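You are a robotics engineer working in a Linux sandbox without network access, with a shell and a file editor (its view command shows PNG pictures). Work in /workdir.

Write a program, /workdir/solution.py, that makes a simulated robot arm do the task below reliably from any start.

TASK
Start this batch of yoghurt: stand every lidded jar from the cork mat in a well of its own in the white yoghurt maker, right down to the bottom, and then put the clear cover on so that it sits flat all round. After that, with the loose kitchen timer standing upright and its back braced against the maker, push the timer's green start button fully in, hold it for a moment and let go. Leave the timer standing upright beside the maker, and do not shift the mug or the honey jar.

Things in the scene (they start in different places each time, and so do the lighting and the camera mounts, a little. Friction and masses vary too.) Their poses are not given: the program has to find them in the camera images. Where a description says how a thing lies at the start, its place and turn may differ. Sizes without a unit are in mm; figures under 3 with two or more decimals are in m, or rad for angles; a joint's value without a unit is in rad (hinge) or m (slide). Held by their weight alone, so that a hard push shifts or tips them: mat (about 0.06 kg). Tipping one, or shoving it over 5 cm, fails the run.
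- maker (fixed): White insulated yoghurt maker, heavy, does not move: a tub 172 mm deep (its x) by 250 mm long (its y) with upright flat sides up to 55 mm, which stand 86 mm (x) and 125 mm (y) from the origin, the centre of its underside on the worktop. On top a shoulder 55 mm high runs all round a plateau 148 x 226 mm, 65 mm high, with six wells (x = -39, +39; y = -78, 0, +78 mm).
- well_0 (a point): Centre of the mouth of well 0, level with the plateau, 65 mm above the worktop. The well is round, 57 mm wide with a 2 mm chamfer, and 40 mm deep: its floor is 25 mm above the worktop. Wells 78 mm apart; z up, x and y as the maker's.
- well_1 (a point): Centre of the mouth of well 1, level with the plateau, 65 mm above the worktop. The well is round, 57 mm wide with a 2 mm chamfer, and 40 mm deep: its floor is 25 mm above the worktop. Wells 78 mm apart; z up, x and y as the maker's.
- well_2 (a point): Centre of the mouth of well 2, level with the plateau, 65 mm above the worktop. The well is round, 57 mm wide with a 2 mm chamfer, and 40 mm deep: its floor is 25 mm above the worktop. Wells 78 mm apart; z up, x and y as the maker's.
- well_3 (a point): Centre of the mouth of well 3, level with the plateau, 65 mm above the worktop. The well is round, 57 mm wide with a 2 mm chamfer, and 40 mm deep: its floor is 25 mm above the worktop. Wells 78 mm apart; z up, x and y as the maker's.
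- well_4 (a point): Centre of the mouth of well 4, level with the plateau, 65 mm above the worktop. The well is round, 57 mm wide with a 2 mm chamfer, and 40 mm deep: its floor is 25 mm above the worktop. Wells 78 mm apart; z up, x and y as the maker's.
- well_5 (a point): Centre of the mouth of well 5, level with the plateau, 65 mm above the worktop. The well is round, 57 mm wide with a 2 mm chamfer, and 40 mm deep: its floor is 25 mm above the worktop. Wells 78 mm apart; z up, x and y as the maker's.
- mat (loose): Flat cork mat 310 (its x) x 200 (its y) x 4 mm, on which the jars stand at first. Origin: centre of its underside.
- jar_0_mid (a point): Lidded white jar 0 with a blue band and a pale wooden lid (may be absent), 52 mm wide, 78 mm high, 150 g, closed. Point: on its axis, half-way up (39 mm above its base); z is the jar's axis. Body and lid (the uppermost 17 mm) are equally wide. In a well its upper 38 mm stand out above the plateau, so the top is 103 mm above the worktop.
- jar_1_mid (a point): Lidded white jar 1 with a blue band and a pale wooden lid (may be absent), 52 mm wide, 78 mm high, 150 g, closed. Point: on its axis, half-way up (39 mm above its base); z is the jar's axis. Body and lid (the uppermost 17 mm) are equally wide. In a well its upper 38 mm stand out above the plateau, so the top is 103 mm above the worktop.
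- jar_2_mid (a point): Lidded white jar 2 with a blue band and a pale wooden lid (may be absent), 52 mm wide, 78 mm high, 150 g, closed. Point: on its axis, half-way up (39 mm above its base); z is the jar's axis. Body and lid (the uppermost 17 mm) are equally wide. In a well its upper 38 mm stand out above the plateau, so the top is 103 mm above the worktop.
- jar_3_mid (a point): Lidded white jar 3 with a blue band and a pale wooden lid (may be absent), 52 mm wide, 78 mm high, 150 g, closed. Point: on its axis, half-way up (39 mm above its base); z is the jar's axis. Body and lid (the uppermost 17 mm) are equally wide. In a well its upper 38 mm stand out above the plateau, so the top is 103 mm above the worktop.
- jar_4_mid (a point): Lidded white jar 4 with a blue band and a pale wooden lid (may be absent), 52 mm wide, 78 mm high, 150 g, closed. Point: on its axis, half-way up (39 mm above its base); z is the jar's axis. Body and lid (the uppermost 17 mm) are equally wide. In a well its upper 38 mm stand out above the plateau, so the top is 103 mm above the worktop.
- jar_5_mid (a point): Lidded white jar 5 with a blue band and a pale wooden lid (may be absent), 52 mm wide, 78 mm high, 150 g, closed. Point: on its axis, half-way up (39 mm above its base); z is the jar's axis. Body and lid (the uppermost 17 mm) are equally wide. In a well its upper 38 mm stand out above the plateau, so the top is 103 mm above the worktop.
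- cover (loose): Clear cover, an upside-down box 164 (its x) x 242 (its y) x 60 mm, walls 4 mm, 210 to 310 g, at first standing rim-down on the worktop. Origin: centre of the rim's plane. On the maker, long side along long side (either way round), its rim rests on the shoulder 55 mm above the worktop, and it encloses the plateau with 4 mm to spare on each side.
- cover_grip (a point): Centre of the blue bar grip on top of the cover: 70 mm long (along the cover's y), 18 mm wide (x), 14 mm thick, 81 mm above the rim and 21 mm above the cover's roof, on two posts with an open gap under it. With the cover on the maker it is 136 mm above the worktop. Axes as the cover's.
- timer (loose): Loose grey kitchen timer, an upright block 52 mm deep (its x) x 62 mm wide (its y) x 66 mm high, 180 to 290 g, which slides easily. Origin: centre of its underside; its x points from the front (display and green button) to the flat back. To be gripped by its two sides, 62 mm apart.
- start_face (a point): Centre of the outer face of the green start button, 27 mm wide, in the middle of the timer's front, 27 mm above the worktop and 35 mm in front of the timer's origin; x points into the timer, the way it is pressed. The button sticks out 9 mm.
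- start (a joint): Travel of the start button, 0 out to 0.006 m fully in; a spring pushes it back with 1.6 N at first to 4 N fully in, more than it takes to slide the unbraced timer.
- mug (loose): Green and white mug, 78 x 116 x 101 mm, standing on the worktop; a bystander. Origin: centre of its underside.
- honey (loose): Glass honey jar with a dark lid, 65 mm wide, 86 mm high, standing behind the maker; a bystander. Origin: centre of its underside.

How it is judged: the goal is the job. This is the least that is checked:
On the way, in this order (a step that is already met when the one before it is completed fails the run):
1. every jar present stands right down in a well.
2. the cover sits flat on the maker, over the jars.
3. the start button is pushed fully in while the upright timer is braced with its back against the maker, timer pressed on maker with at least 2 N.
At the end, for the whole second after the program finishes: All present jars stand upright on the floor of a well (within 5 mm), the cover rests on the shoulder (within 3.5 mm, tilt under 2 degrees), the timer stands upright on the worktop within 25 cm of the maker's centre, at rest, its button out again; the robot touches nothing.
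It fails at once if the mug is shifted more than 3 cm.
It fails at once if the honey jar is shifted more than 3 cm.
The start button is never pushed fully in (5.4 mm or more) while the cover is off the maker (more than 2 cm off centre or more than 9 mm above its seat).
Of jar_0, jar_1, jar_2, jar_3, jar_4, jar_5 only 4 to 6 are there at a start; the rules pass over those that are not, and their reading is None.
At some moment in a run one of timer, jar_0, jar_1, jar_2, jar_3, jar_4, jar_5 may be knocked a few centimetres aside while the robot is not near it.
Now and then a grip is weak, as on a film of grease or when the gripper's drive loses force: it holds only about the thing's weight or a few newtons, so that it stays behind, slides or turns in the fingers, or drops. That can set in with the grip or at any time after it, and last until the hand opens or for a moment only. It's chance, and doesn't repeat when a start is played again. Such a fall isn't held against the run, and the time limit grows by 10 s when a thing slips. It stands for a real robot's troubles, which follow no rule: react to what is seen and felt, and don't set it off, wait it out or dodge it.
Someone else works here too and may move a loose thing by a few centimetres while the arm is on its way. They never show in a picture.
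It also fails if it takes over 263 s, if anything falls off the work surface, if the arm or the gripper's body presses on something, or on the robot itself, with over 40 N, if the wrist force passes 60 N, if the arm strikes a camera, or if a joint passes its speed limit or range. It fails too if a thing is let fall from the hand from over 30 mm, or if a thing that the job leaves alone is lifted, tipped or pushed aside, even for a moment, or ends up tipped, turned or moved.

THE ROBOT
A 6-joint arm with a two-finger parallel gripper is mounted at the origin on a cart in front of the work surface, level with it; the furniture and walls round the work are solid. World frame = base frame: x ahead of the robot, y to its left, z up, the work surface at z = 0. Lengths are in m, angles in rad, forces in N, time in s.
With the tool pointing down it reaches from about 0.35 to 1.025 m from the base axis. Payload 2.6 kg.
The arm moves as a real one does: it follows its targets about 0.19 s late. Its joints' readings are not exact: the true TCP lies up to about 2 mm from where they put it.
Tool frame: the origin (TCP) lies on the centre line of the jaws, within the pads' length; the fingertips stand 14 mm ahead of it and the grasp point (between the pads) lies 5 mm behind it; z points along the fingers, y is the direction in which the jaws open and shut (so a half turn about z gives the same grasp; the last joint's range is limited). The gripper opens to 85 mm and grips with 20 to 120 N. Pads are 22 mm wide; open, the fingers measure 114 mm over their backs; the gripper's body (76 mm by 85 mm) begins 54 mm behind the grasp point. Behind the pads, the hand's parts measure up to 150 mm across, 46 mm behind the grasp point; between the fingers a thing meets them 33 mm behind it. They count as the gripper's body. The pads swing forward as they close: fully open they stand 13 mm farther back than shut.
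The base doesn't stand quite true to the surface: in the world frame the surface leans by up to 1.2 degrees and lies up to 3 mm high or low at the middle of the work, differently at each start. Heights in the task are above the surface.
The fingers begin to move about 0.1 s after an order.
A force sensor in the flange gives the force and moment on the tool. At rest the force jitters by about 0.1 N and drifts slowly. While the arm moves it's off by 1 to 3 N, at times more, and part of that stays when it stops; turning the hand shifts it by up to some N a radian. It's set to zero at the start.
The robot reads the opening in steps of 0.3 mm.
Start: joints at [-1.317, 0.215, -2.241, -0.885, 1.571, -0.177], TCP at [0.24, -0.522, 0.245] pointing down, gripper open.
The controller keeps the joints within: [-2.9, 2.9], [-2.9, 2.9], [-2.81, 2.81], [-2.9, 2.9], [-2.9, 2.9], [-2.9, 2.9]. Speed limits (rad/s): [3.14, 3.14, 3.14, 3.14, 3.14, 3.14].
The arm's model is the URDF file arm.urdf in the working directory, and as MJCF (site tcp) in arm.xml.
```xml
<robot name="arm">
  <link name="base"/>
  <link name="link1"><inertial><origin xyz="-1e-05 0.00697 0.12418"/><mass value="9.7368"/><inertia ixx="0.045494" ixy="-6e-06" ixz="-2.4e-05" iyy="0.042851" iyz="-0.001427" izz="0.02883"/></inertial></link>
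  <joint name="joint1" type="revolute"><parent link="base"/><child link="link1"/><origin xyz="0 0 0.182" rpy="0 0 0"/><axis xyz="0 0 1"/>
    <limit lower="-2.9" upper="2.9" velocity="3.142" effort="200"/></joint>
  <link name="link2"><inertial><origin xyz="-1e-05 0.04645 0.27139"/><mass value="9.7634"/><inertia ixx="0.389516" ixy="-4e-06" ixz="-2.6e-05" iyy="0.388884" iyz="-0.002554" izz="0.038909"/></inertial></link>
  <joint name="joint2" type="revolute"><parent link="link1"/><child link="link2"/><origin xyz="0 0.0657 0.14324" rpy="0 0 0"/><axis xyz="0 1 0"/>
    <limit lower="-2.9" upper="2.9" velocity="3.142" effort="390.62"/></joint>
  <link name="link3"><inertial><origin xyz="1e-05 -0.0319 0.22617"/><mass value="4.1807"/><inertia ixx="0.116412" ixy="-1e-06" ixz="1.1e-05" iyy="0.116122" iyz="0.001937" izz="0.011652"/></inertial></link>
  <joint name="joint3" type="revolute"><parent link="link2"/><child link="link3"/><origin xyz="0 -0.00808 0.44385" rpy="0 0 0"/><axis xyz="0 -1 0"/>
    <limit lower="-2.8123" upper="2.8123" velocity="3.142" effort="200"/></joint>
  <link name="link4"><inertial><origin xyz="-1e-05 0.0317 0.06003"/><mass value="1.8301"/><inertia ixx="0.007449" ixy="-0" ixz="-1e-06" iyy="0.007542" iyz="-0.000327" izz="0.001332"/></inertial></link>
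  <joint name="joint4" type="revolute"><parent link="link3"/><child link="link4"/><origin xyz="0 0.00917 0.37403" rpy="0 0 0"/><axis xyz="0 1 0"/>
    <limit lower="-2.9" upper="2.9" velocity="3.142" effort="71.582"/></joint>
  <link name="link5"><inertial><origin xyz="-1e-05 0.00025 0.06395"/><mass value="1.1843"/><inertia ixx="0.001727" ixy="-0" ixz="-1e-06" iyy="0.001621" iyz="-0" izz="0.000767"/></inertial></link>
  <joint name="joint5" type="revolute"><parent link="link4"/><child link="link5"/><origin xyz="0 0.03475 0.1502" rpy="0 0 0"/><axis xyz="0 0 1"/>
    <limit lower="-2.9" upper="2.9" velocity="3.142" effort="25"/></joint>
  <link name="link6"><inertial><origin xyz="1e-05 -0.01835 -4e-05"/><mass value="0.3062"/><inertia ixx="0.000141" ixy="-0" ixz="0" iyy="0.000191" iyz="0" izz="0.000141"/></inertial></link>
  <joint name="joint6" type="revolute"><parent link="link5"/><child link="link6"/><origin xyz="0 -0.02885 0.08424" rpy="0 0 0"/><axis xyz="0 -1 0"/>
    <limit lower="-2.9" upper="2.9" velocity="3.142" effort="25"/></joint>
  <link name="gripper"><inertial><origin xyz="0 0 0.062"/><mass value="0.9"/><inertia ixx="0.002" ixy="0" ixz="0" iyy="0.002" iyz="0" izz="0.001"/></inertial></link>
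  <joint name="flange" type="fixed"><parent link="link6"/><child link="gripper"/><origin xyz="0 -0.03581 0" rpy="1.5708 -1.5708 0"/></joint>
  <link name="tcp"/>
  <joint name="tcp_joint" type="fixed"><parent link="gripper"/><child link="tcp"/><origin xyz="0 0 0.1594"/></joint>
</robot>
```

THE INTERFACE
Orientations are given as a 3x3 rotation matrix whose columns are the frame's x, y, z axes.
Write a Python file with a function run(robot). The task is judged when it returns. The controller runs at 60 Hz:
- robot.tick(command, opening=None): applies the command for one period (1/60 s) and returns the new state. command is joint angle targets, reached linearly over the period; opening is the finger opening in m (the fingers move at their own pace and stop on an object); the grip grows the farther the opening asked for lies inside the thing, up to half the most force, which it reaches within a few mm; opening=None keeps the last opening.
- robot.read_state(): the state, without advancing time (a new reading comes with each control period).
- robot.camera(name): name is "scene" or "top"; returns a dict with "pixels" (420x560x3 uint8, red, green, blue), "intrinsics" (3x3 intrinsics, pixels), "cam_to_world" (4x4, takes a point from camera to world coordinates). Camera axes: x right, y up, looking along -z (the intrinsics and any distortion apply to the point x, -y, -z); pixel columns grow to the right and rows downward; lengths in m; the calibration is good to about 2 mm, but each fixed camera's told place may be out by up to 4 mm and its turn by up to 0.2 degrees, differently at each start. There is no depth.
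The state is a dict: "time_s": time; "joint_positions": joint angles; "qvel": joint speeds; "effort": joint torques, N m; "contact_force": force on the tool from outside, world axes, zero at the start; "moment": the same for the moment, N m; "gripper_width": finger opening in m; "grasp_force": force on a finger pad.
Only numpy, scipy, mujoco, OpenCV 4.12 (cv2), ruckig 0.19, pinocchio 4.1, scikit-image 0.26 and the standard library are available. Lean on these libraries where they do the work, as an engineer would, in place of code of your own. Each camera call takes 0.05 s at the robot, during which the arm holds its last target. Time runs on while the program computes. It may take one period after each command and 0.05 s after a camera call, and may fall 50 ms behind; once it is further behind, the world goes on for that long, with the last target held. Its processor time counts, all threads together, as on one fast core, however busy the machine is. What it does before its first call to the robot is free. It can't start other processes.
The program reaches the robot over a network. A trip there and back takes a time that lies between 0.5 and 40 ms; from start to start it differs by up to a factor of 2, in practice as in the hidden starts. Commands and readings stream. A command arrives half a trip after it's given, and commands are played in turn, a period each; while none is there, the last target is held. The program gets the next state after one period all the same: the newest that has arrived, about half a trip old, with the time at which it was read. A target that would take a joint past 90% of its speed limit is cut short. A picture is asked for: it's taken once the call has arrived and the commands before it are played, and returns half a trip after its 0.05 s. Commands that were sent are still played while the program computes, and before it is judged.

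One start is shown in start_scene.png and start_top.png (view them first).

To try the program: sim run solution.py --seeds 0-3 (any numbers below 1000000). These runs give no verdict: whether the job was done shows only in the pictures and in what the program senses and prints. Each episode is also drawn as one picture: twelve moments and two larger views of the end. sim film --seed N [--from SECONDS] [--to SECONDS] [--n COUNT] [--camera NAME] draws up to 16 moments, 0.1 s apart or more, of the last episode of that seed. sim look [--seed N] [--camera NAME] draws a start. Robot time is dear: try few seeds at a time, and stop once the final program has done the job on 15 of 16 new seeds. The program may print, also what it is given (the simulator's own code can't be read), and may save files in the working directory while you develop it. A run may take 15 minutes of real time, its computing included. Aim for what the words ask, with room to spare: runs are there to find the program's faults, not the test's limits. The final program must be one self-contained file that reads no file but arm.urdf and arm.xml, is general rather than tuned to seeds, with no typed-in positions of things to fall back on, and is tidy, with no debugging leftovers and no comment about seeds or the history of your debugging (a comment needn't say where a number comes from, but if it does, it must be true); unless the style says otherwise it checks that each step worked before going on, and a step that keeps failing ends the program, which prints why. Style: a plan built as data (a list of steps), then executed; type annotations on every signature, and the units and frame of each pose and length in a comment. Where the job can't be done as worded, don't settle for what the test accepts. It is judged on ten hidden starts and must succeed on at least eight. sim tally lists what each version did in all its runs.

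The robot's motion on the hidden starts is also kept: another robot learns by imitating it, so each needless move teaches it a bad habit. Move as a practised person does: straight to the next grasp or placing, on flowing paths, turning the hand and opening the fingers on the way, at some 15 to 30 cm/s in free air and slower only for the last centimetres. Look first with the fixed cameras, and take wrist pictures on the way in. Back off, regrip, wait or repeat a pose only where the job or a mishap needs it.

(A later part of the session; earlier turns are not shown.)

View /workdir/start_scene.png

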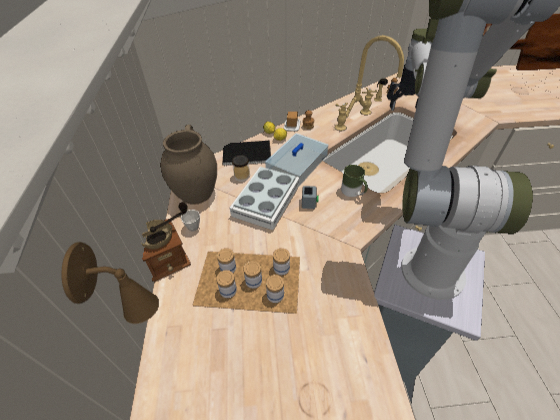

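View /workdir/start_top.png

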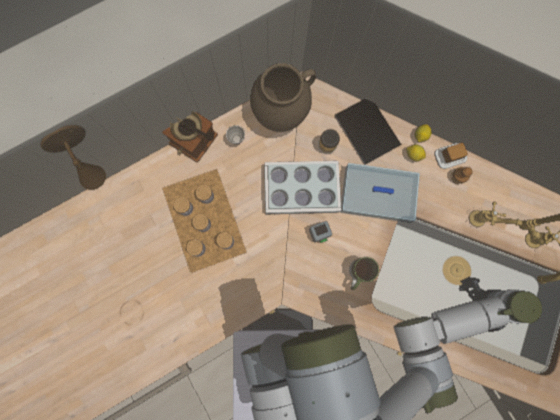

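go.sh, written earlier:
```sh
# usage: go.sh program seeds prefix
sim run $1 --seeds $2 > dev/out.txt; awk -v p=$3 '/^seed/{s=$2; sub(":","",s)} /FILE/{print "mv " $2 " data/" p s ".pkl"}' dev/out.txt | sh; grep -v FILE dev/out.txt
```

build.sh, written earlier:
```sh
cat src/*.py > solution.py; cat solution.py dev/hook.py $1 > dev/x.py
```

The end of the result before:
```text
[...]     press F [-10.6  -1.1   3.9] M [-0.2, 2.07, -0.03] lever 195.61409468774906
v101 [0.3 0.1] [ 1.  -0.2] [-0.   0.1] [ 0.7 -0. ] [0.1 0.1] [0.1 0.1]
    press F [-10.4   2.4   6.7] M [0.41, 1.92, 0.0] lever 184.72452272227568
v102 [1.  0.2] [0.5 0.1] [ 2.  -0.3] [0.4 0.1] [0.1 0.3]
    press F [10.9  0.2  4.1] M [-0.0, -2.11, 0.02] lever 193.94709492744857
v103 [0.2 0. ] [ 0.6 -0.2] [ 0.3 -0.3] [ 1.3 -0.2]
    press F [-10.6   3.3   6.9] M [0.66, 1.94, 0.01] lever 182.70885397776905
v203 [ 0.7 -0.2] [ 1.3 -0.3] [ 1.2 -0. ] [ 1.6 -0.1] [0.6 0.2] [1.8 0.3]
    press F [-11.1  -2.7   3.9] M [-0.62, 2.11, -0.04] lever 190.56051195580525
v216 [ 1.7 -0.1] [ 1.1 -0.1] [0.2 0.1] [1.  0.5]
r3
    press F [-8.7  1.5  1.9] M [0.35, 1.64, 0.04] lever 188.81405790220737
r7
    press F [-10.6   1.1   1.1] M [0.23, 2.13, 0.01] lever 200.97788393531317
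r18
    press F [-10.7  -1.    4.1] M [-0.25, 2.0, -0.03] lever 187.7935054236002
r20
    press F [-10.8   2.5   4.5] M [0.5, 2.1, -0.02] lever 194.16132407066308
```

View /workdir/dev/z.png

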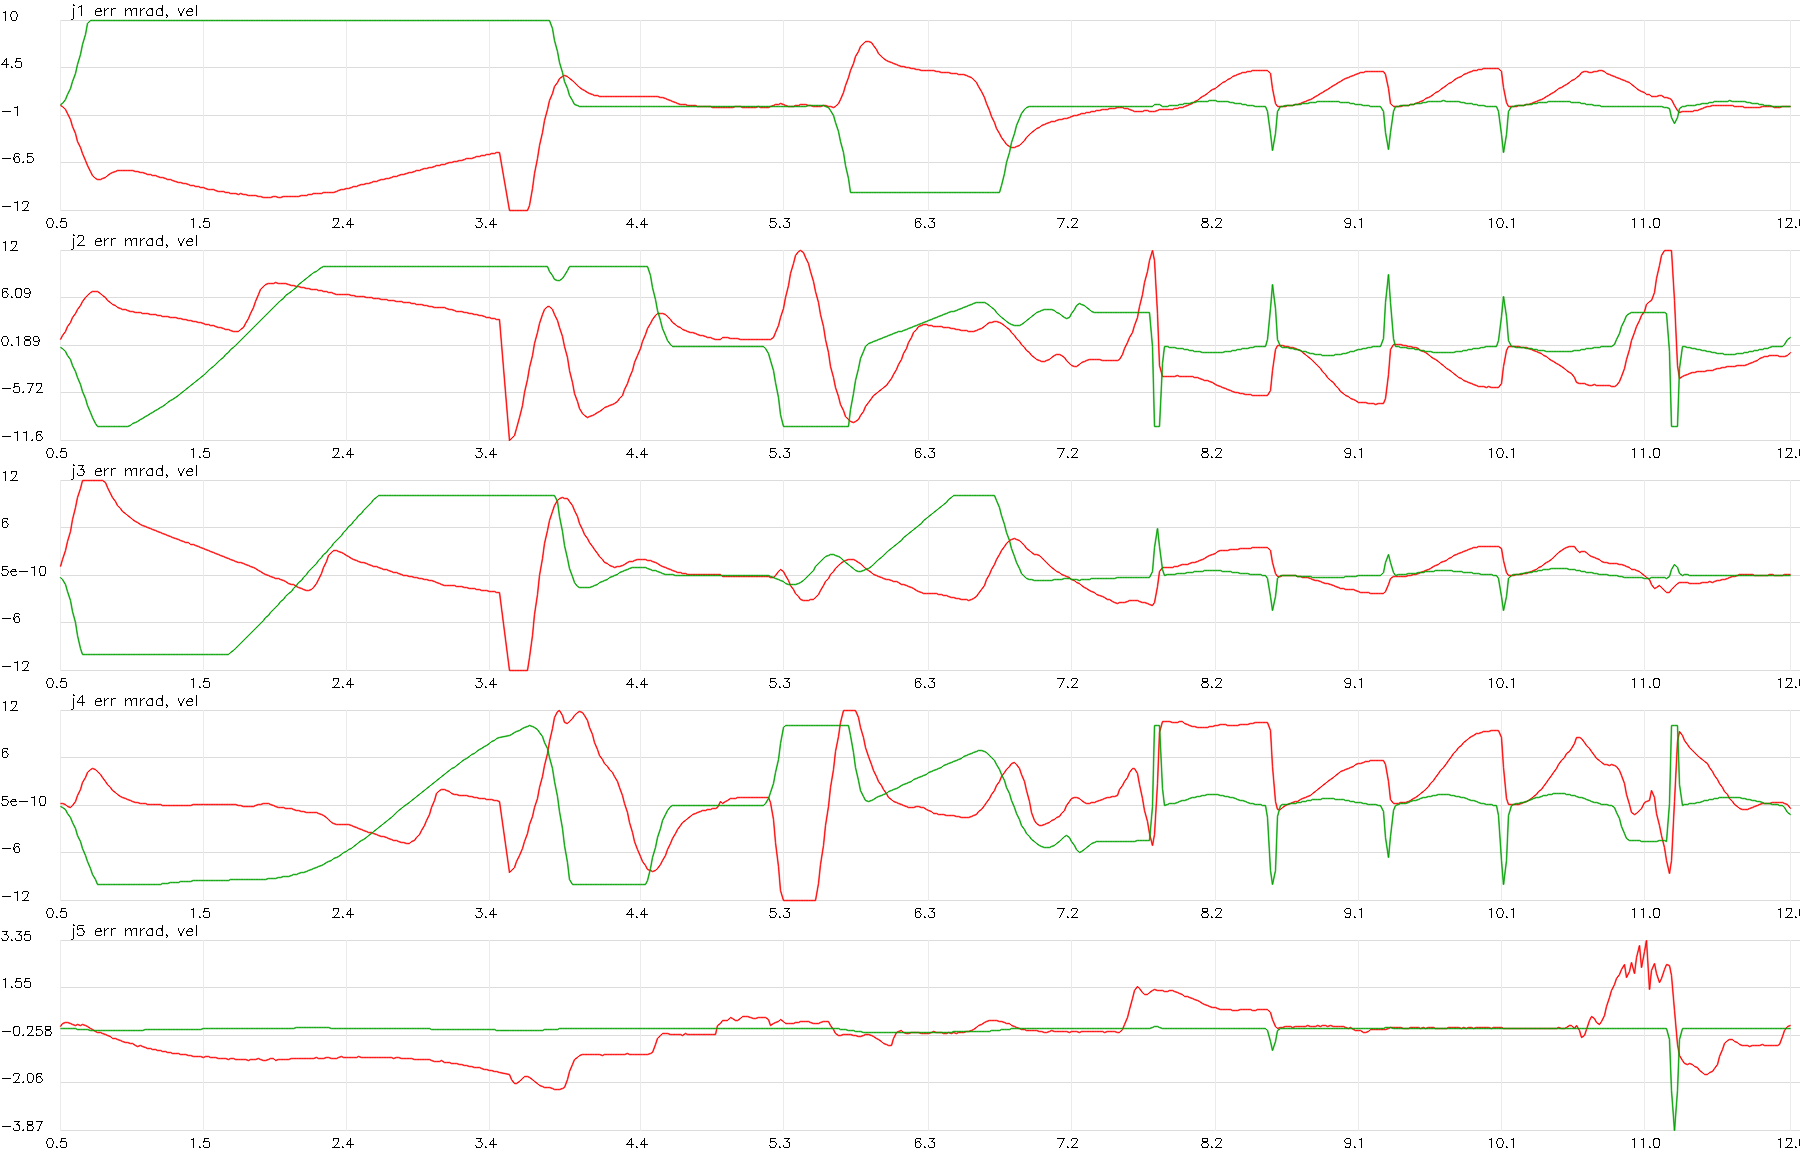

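```bash
cd /workdir && cat > dev/e13.py <<'EOF'
import sys; sys.path.insert(0,'dev')
from sub import sub
H,V,A,J='src/1_head.py','src/2_vision.py','src/3_arm.py','src/4_job.py'
sub(A,'FLANGE = np.array([0.0, 0.0, 0.1594])  # m, hand frame: where the force sensor is','FLANGE = np.array([0.0, 0.0, 0.19])  # m, hand frame: the point about which the moment is taken to be read',
'''    def contact_point(''','''    def back_off(self, shift: Array, attitude: Array) -> None:
        """Lift off what the hand has met, far enough to free the joints, making a level shift (m)
        and taking the angles of a hand pose again."""
        self.go(np.r_[self.goal[:3] + shift + 0.008 * UP, attitude[3:]])
        self.settle()
        self.touching = False

    def contact_point(''')
sub(J,('    def lower_into_well(','    def load_jar('),'''    def lower_into_well(self, seat: Array) -> tuple[float, bool]:
        """Lower the jar from above a well, feeling the way in if it meets the rim, until the hand
        is at the seat pose. Returns how deep (m) the jar went and whether it was felt to stop."""
        arm = self.arm
        for speed in (0.038, 0.025, 0.025, 0.025, 0.025):
            stopped = (arm.feel(at_height(arm.goal, seat[2] + 0.005), speed, 5.0, give=True, linger=False)
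                       or arm.feel(at_height(arm.goal, seat[2] - 0.005), 0.018, 3.0, give=True))
            depth = seat[2] + WELL_DEPTH - arm.pose[2]
            if not stopped or depth > 0.014:
                return depth, stopped
            arm.wait(0.05)
            rim = (arm.contact_point(PLATEAU) - arm.pose[:3]) * (1, 1, 0)
            arm.back_off(-0.0035 * rim / np.linalg.norm(rim), seat)
        return 0.0, True

    def put_back(self, jar: Array) -> None:
        """Take the jar in the hand from over the maker to a free place of the mat and let it go."""
        arm, spot = self.arm, self.kitchen.free_places(jar)[0]
        above = pose_at((*spot[:2], WELLS[0, 2] + JAR_HEIGHT + HEADROOM + JAR_GRIP), arm.goal[3])
        arm.go(at_height(arm.goal, above[2]), 0.02)
        self.cross_to(above, 0.01)
        self.come_down(at_height(above, spot[2] + JAR_GRIP + 0.02))
        arm.feel(at_height(above, spot[2] + JAR_GRIP - 0.015), 0.025, 3.0)
        arm.release(JAR_OPENING)
        jar[:] = spot

''',
'''        seat = self.facing(compose(well, grip))
''','''        seat = aimed_short(self.facing(compose(well, grip)))
''',
'''        seated = self.lower_into_well(seat)
        arm.release(JAR_RELEASE)
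        jar[:] = well
        if not seated:
            raise Mishap("the jar stuck on its way down the well")
''','''        depth, stopped = self.lower_into_well(seat)
        if not depth:
            self.put_back(jar)
            raise Mishap("the jar does not find its way into the well")
        arm.release(JAR_RELEASE)
        seated = depth > 0.025 and (stopped or on_worktop(jar))
        jar[:] = well
        if not seated:
            raise Mishap("the floor of the well was not felt where it should be")
''',
'''            arm.go(moved(arm.goal, 0.004 * UP + 0.003 * way))
            arm.touching = False
''','''            arm.back_off(0.0035 * way, seat)
''',
'''        seat = self.facing(compose(pose_at(maker[:3] + SHOULDER * UP, yaw), pose_at((-along, 0.0, -up))))
''','''        seat = aimed_short(self.facing(compose(pose_at(maker[:3] + SHOULDER * UP, yaw), pose_at((-along, 0.0, -up)))))
''',
'''        spots = sorted(kitchen.mat_places, key=lambda spot: -clearance(spot[:3] + 0.03 * UP, solids))[:2]
''','',
'product(spots, (-1, 1))','product(kitchen.free_places(jar)[:2], (-1, 1))',
'''    def standing_jars(''','''    def free_places(self, jar: Array) -> list[Array]:
        """Poses in which a jar might be stood on the mat, those with most room first."""
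        return sorted(self.mat_places, key=lambda place: -clearance(place[:3] + 0.03 * UP, self.solids(jar)))

    def standing_jars(''',
'''class Cook:''','''def aimed_short(hand: Array) -> Array:
    """A hand pose drawn 1 mm towards the base, as friction in the joints carries a sinking hand outwards."""
    return moved(hand, -0.001 * heading(np.arctan2(hand[1], hand[0])))


class Cook:''',
('''            index = self.nearest_well(lid)
''','''        if len(jars) + len(filled) < count:
            jar, support'''),'''            index = self.nearest_well(lid)
            if abs(lid[2] - WELLS[index, 2] - JAR_HEIGHT) < 0.004 and apart(lid, self.well(index)) < 0.006:
                filled.append(index)
            elif lid[2] > PLATEAU + JAR_HEIGHT - 0.004:
                jars.append(pose_at((*lid[:2], PLATEAU)))
            else:
                jar, support = find_leaning_jar([top, scene], lid, self.maker)
                jars += [jar] * (support > 0.45)
''')
sub(V,'''def find_fallen_jar(''','''def find_leaning_jar(views: Sequence[View], lid: Array, maker: Array) -> tuple[Array, float]:
    """Pose and support of a jar that is caught in one of the wells, from the centre of its lid
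    (m, worktop frame)."""
    matches = [(maker, 0.0)]
    for mouth in outer(maker, WELLS + (WELL_DEPTH - 0.005) * UP):
        if apart(lid, mouth) < JAR_HEIGHT:
            axis = (lid - mouth) / np.linalg.norm(lid - mouth)
            start = pose_at(lid - JAR_HEIGHT * axis, np.arctan2(axis[1], axis[0]), np.arccos(axis[2]))
            matches.append(fit(views, start, fallen_jar_model, range(5), (4, 3, 2, 1.5, 1.5)))
    return max(matches, key=lambda match: match[1])


def find_fallen_jar(''')
EOF
python dev/e13.py; sh dev/build.sh; python -m pyflakes solution.py; awk 'length>120{print FILENAME": "FNR": "length}' src/*.py
cat > dev/t26.py <<'EOF'
exec(open('dev/lib.py').read())
ims=[]
for f in ['v216','d9','d11','d15','d16']:
    K,L,S,R=load(f)
    for a,b in zip(S[2:],S[3:]):
        if (a[1],b[1])==('top','scene') and abs(a[0]-b[0])<.02:
            vs=[view(K,a),view(K,b)]
            for lid in find_lids(*vs,K.maker):
                i=K.nearest_well(lid)
                if abs(lid[2] - .103) < 0.004 and apart(lid, K.well(i)) < 0.006: continue
                j,s=find_leaning_jar(vs,lid,K.maker); print(f,a[0],inner(K.maker,lid),relative(K.maker,j),s)
                for v in vs:
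                    c=v.camera.project(lid).astype(int); k=6
                    im=cv2.resize(v.image[c[1]-30:c[1]+30,c[0]-30:c[0]+30,::-1].astype(np.uint8),None,fx=k,fy=k,interpolation=cv2.INTER_CUBIC)
                    for e in fallen_jar_model(inner(j,v.camera.eye)):
                        for p in v.camera.project(outer(j,e.points)): cv2.circle(im,tuple(((p-c+30.5)*k).astype(int).tolist()),1,(0,0,255),-1)
                    ims.append(im)
while len(ims)%4: ims.append(ims[0]*0)
cv2.imwrite('dev/z.png',np.vstack([np.hstack(ims[i:i+4]) for i in range(0,len(ims),4)]))
EOF
python dev/t26.py
```

View /workdir/dev/z.png

```text
v216 15.5583 [-0.001  0.01   0.113] [ 0.053 -0.001  0.064  2.927  0.916  0.   ] 0.8003973364830017
d9 19.575 [-0.032  0.007  0.107] [-0.042 -0.005  0.031  0.854  0.22   0.   ] 0.5997529625892639
```

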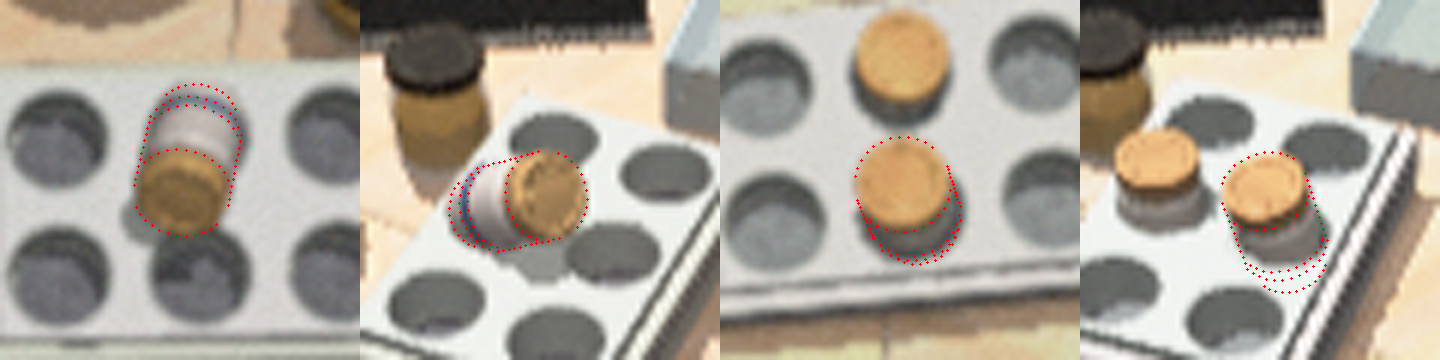

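```bash
cd /workdir && sed -i 's/jars += \[jar\] \* (support > 0.45)/jars += [jar] * (support > 0.4)/' src/4_job.py && cat > dev/d3.py <<'EOF'
# aiming errors, to exercise the rim search
_as=aimed_short; ERR=[(5.5,0),(6,2.0),(24,3.14),(6.5,4.2),(7,3.14)]
def aimed_short(h):
    r,a=ERR.pop(0) if ERR and COOK[0].arm.held>.03 else (7,0.5) if COOK[0].arm.held<.03 else (0,0)
    say('AIM ERROR',r*heading(float(a))[:2]); return moved(_as(h),1e-3*r*heading(float(a)))
EOF
sh dev/build.sh dev/d3.py; sh dev/go.sh dev/x.py 216 d
```

```text
seed 216: ran (86.28 s, 0.37 s of it while the program computed)
  peaks (forces smoothed over 0.04 s; joint_speed as a share of its limit): {'wrist_N': 36.29, 'joint_speed': 0.6}; upsets: ['jar_5 knocked at 19.0 s', 'cover was moved 17 mm at 61.8 s']
  printed:
    0.0 jars 4 tilt [ 0.4 -0.2] maker [635.6 -30.1]
    5.4 AIM ERROR [5.5 0. ]
    7.9   contact [16.3 -3.2] [-7.9  0.9 18. ] z 130.7
    9.6   contact [ 7.8 -5.9] [-6.5  0.9 15.3] z 130.8
    11.4   contact [17.3 10. ] [-8.7 -0.  14.6] z 130.4
    14.6 e0.1@-28 seat (np.float64(0.03252353766791463), True) [-5.6  0.2  7.5] FALTERED
    18.1 AIM ERROR [-2.5  5.5]
    20.9   contact [ 7.1 28. ] [-7.6 -1.1 18.8] z 123.3
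    24.0 e0.8@-28 seat (np.float64(0.03921253589186559), True) [ 1.4 -4.4  0.8] FALTERED
    24.2   moved track_jars [485.6 328.6] [17.1 39.8] 0 deg hand dist 374
    27.8 AIM ERROR [-24.   0.]
    30.7   contact [ -4.3 -30.1] [-6.8  1.5 15.5] z 125.9
    32.5   contact [-14.  -6.] [-6.9 -0.8 17.8] z 125.8
    34.1   contact [ -9. -14.] [-6.5 -0.3 16.1] z 125.8
    35.6   contact [-12.2   7.2] [-7.8 -1.7 16.6] z 125.7
    37.5   contact [-5.8 13.9] [-7.1 -1.6 15.3] z 125.5
    38.3 e0.3@-28 seat (0.0, True) [19.8  1.6 49. ] 
    41.8 load jar 3: the jar does not find its way into the well
    44.6 AIM ERROR [-3.2 -5.7]
    47.0   contact [ -2.8 -20.8] [-8.6  1.  16.9] z 125.1
    50.2 e1.4@-28 seat (np.float64(0.038702897309298254), True) [3.1 3.5 1.3] 
    54.0 AIM ERROR [-7.  0.]
    57.0   contact [-11.1   1.5] [-6.1  0.  18.7] z 125.2
    60.0 e-0.4@-13 seat (np.float64(0.03742268280805908), True) [ 6.7 -0.7  2.6] 
    62.4   moved track_cover [ 577.8 -355.9] [14.6  8.1] -0 deg hand dist 52
    64.3 AIM ERROR [6.1 3.4]
    68.0   contact [-25.6 -11.8] [-4.4  1.8 12.7] z 144.4
    69.5   contact [  2.4 -64.2] [-6.5  6.  13.7] z 143.6
    71.3   contact [-66.1 -13.8] [-1.2  1.4  9.1] z 144.1
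    73.2 seat True [-2.8 -3.  -1.5] 
    73.4   timer (-187 7 0|-13 -0 0) grip (-15 -0 55|0 -0 0) 3 (-112 7 0|-0 -0 0)
    83.5 press: peak 16 N, 1.53 s over 7 N, button felt at 4.2
    84.8 The yoghurt maker is loaded, covered and started.
seed 216 drawn, picture: /workdir/pics/film_79_216.png
1 run
```

```bash
cd /workdir && cat > dev/t27.py <<'EOF'
exec(open('dev/lib.py').read())
sys.path.insert(0,'dev'); from plot import plot
rows=[]
for f in sys.argv[1:]:
    L,S=pickle.load(open(f'data/{f}.pkl','rb')); L=[l for l in L if l[4]==0][:330]
    t=np.array([l[1]['time_s'] for l in L]); p=np.array([l[3][:3] for l in L]); F=np.array([l[1]['contact_force'] for l in L]); ld=np.array([l[6][:3] for l in L])
    k=np.linalg.norm(ld,axis=1)>7; d=heading(wrap(L[100][3][3],np.pi)) if f!='d14' else -ld[k].mean(0)*(1,1,0)/np.hypot(*ld[k].mean(0)[:2])
    rows.append((f,t-t[0],np.c_[-(F-F[50:60].mean(0))@d,-ld@d,(1e3*(p-p[k].mean(0))@d).clip(-15,5)]))
plot(rows,'dev/z.png',H=330)
EOF
python dev/t27.py d216 v101 d14
```

View /workdir/dev/z.png

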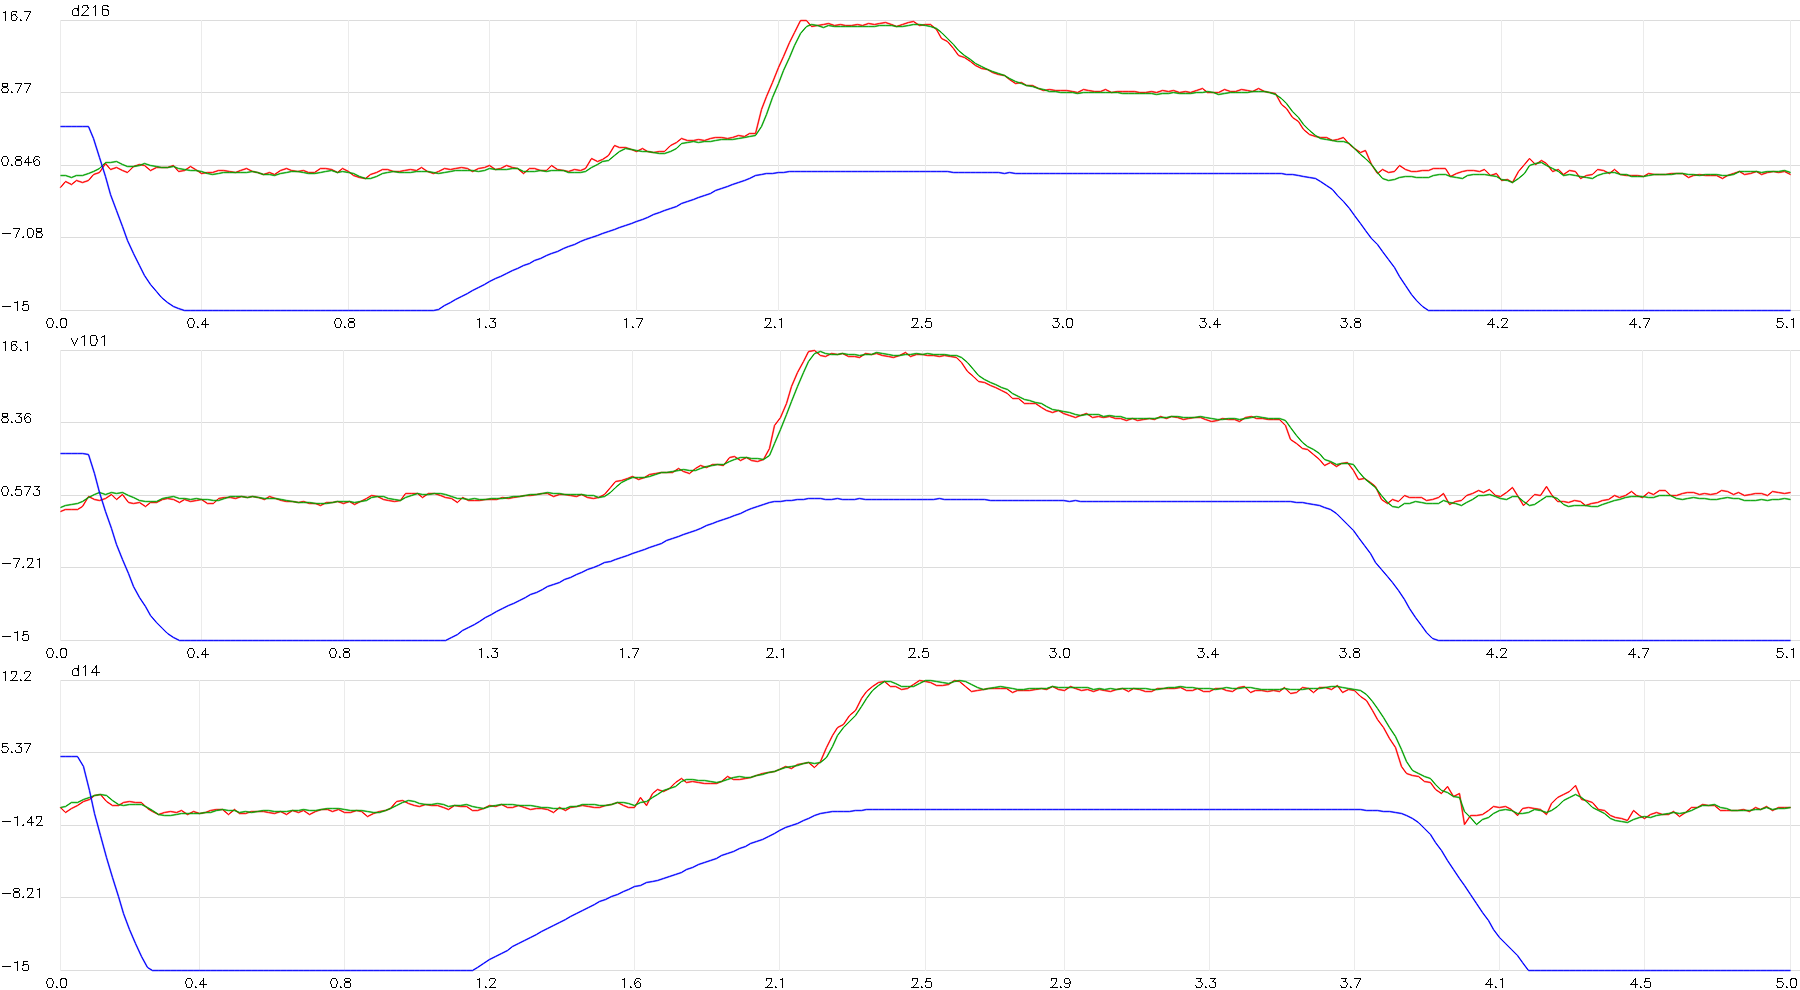

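```bash
cd /workdir && sh dev/build.sh && sim run solution.py --seeds 220-223 | grep -v drawn; sim run solution.py --seeds 224-227 | grep -v drawn
```

```text
seed 220: ran (71.53 s, 0.28 s of it while the program computed)
  peaks (forces smoothed over 0.04 s; joint_speed as a share of its limit): {'wrist_N': 20.6, 'joint_speed': 0.59}; upsets: ['jar_4 knocked at 7.7 s']
  printed:
    The yoghurt maker is loaded, covered and started.
seed 221: ran (74.13 s, 0.25 s of it while the program computed)
  peaks (forces smoothed over 0.04 s; joint_speed as a share of its limit): {'wrist_N': 22.02, 'joint_speed': 0.59}; upsets: ['cover was moved 17 mm at 54.1 s']
  printed:
    load jar 2: the thing slipped from the hand
    The yoghurt maker is loaded, covered and started.
seed 222: ran (55.12 s, 0.29 s of it while the program computed)
  peaks (forces smoothed over 0.04 s; joint_speed as a share of its limit): {'wrist_N': 23.72, 'joint_speed': 0.59}; upsets: ['jar_1 knocked at 35.1 s', 'cover was moved 31 mm at 35.3 s']
  printed:
    load jar 3: the thing slipped from the hand
    The yoghurt maker is loaded, covered and started.
seed 223: ran (56.16 s, 0.2 s of it while the program computed)
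  peaks (forces smoothed over 0.04 s; joint_speed as a share of its limit): {'wrist_N': 15.52, 'joint_speed': 0.5}; upsets: ['cover was moved 23 mm at 10.3 s', 'timer knocked at 34.3 s']
  printed:
    load jar 1: the thing slipped from the hand
    brace the timer: the way leads out of the arm's range
    brace the timer: the way leads out of the arm's range
    brace the timer: the way leads out of the arm's range
    brace the timer: the way leads out of the arm's range
    brace the timer: the way leads out of the arm's range
    brace the timer: the way leads out of the arm's range
    Stopped: could not brace the timer in 6 tries
4 run
seed 224: ran (59.05 s, 0.21 s of it while the program computed)
  peaks (forces smoothed over 0.04 s; joint_speed as a share of its limit): {'wrist_N': 18.27, 'joint_speed': 0.6}; upsets: ['jar_3 knocked at 12.6 s']
  printed:
    The yoghurt maker is loaded, covered and started.
seed 225: ran (65.76 s, 0.24 s of it while the program computed)
  peaks (forces smoothed over 0.04 s; joint_speed as a share of its limit): {'wrist_N': 22.93, 'joint_speed': 0.6}; upsets: ['cover was moved 20 mm at 7.7 s', 'jar_5 knocked at 10.7 s']
  printed:
    load jar 3: the thing slipped from the hand
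    The yoghurt maker is loaded, covered and started.
seed 226: ran (67.51 s, 0.26 s of it while the program computed)
  peaks (forces smoothed over 0.04 s; joint_speed as a share of its limit): {'wrist_N': 20.67, 'joint_speed': 0.6}; upsets: ['jar_2 knocked at 28.7 s', 'cover was moved 32 mm at 47.0 s']
  printed:
    load jar 2: the thing slipped from the hand
    The yoghurt maker is loaded, covered and started.
seed 227: ran (89.13 s, 0.23 s of it while the program computed)
  peaks (forces smoothed over 0.04 s; joint_speed as a share of its limit): {'wrist_N': 29.28, 'joint_speed': 0.61}; upsets: ['jar_3 knocked at 30.6 s', 'cover was moved 24 mm at 35.9 s']
  printed:
    push the start button: the button was not felt to go fully in against the maker
    push the start button: the button was not felt to go fully in against the maker
    push the start button: the button was not felt to go fully in against the maker
    push the start button: the button was not felt to go fully in against the maker
    push the start button: the button was not felt to go fully in against the maker
    push the start button: the button was not felt to go fully in against the maker
    Stopped: could not push the start button in 6 tries
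4 run
```

```bash
cd /workdir && cp $(ls -t pics/film_*_223.png | head -1) dev/f223.png; cp $(ls -t pics/film_*_227.png | head -1) dev/f227.png; sim film --seed 227 --from 44 --to 64 --n 16; sh dev/go.sh dev/x.py 223,227 v
```

View /workdir/dev/f223.png

View /workdir/dev/f227.png

```text
picture: /workdir/pics/part_5_227.png
seed 223: stopped at 52.54 s: the force at the wrist passed 60 N (52.54 s, 0.3 s of it while the program computed)
  peaks (forces smoothed over 0.04 s; joint_speed as a share of its limit): {'wrist_N': 65.07, 'joint_speed': 0.33}; upsets: ['cover was moved 23 mm at 7.2 s', 'timer knocked at 34.3 s']
  printed:
    0.0 jars 5 tilt [-0.3  0.1] maker [618.  -62.7]
    9.0 e-0.2@-53 seat (np.float64(0.03860328500349752), True) [-0.1 -0.2  1.4] 
    16.8 e-0.7@-38 seat (np.float64(0.03719590035467732), True) [ 0.4 -0.2  2.8] 
    24.6 e-0.8@-23 seat (np.float64(0.03768494572151426), True) [ 0.2 -0.2  2.3] FALTERED
    29.0 load jar 4: the thing slipped from the hand
    35.6 e0.6@7 e0.0@7 seat (np.float64(0.03767670390448642), True) [ 0.  -0.1  2.3] 
    43.6 e0.7@7 seat (np.float64(0.03731742700909389), True) [ 0.2 -0.1  2.7] 
    43.8   moved track_cover [ 609.3 -336.3] [13.8 14.7] 1 deg hand dist 348
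    51.4 seat True [ 0.6 -0.1 -1. ] 
    51.6   moved track_timer [445.9 -58.8] [-22.8  25.5] 1 deg hand dist 171
    51.6 brace the timer: the timer cannot be brought to the maker within the arm's range
    52.5 brace the timer: the hand ran into something
seed 227: ran (93.12 s, 0.4 s of it while the program computed)
  peaks (forces smoothed over 0.04 s; joint_speed as a share of its limit): {'wrist_N': 29.36, 'joint_speed': 0.61}; upsets: ['jar_3 knocked at 30.6 s', 'cover was moved 24 mm at 35.9 s']
  printed:
    0.0 jars 4 tilt [0.3 0.8] maker [619.6 -38. ]
    7.8   contact [ -7.  -11.1] [-8.2  1.4 15.1] z 123.4
    11.1 e0.4@-48 seat (np.float64(0.040196668724321566), True) [ 3.8  2.5 -0.2] 
    18.6 e4.9@-18 seat (np.float64(0.04109404365461805), True) [ 0.1 -0.5 -1.1] 
    26.1 e-1.5@-3 seat (np.float64(0.039559868953230395), True) [ 0.3 -0.5  0.4] 
    33.7 e-0.4@-3 seat (np.float64(0.04052402588543069), True) [ 0.1 -0.4 -0.5] 
    36.1   moved track_cover [ 591.5 -343.4] [-23.7   6.2] -1 deg hand dist 53
    38.6 put the cover on: the thing slipped from the hand
    39.8   moved track_cover [ 567.8 -337.2] [-9.8  2.6] 0 deg hand dist 2
    39.8   unseen track_cover
    45.8   contact [75.9  2.2] [-8.1  0.7 13.9] z 145.8
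    47.9 seat True [ 6.  -0.8  1.1] 
    48.1   timer (-147 -28 0|-14 -0 0) grip (-8 0 50|0 -11 0) 3 (-112 -28 0|0 -0 0)
    59.0 press: peak 17 N, 1.52 s over 7 N, button felt at 6.5
    59.0 push the start button: the button was not felt to go fully in against the maker
    60.8   moved track_timer [444.2 -53.7] [59.9 -2.2] -2 deg hand dist 1
    65.6 press: peak 16 N, 1.50 s over 7 N, button felt at 6.2
    65.6 push the start button: the button was not felt to go fully in against the maker
    67.4   moved track_timer [443.7 -51.1] [61.1 -4. ] -0 deg hand dist 1
    72.1 press: peak 17 N, 1.52 s over 7 N, button felt at 6.5
    72.1 push the start button: the button was not felt to go fully in against the maker
    73.9   moved track_timer [444.4 -50. ] [60.5 -4.4] 1 deg hand dist 1
    78.6 press: peak 16 N, 1.52 s over 7 N, button felt at 6.2
    78.6 push the start button: the button was not felt to go fully in against the maker
    80.4   moved track_timer [444.5 -50. ] [60.3 -2.9] -1 deg hand dist 1
    85.1 press: peak 17 N, 1.52 s over 7 N, button felt at 6.4
    85.1 push the start button: the button was not felt to go fully in against the maker
    86.9   moved track_timer [444.5 -47.2] [60.1 -4.9] 0 deg hand dist 1
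    91.7 press: peak 16 N, 1.50 s over 7 N, button felt at 6.5
    91.7 push the start button: the button was not felt to go fully in against the maker
    91.7 Stopped: could not push the start button in 6 tries
seed 223 drawn, picture: /workdir/pics/film_89_223.png
seed 227 drawn, picture: /workdir/pics/film_89_227.png
2 run
```

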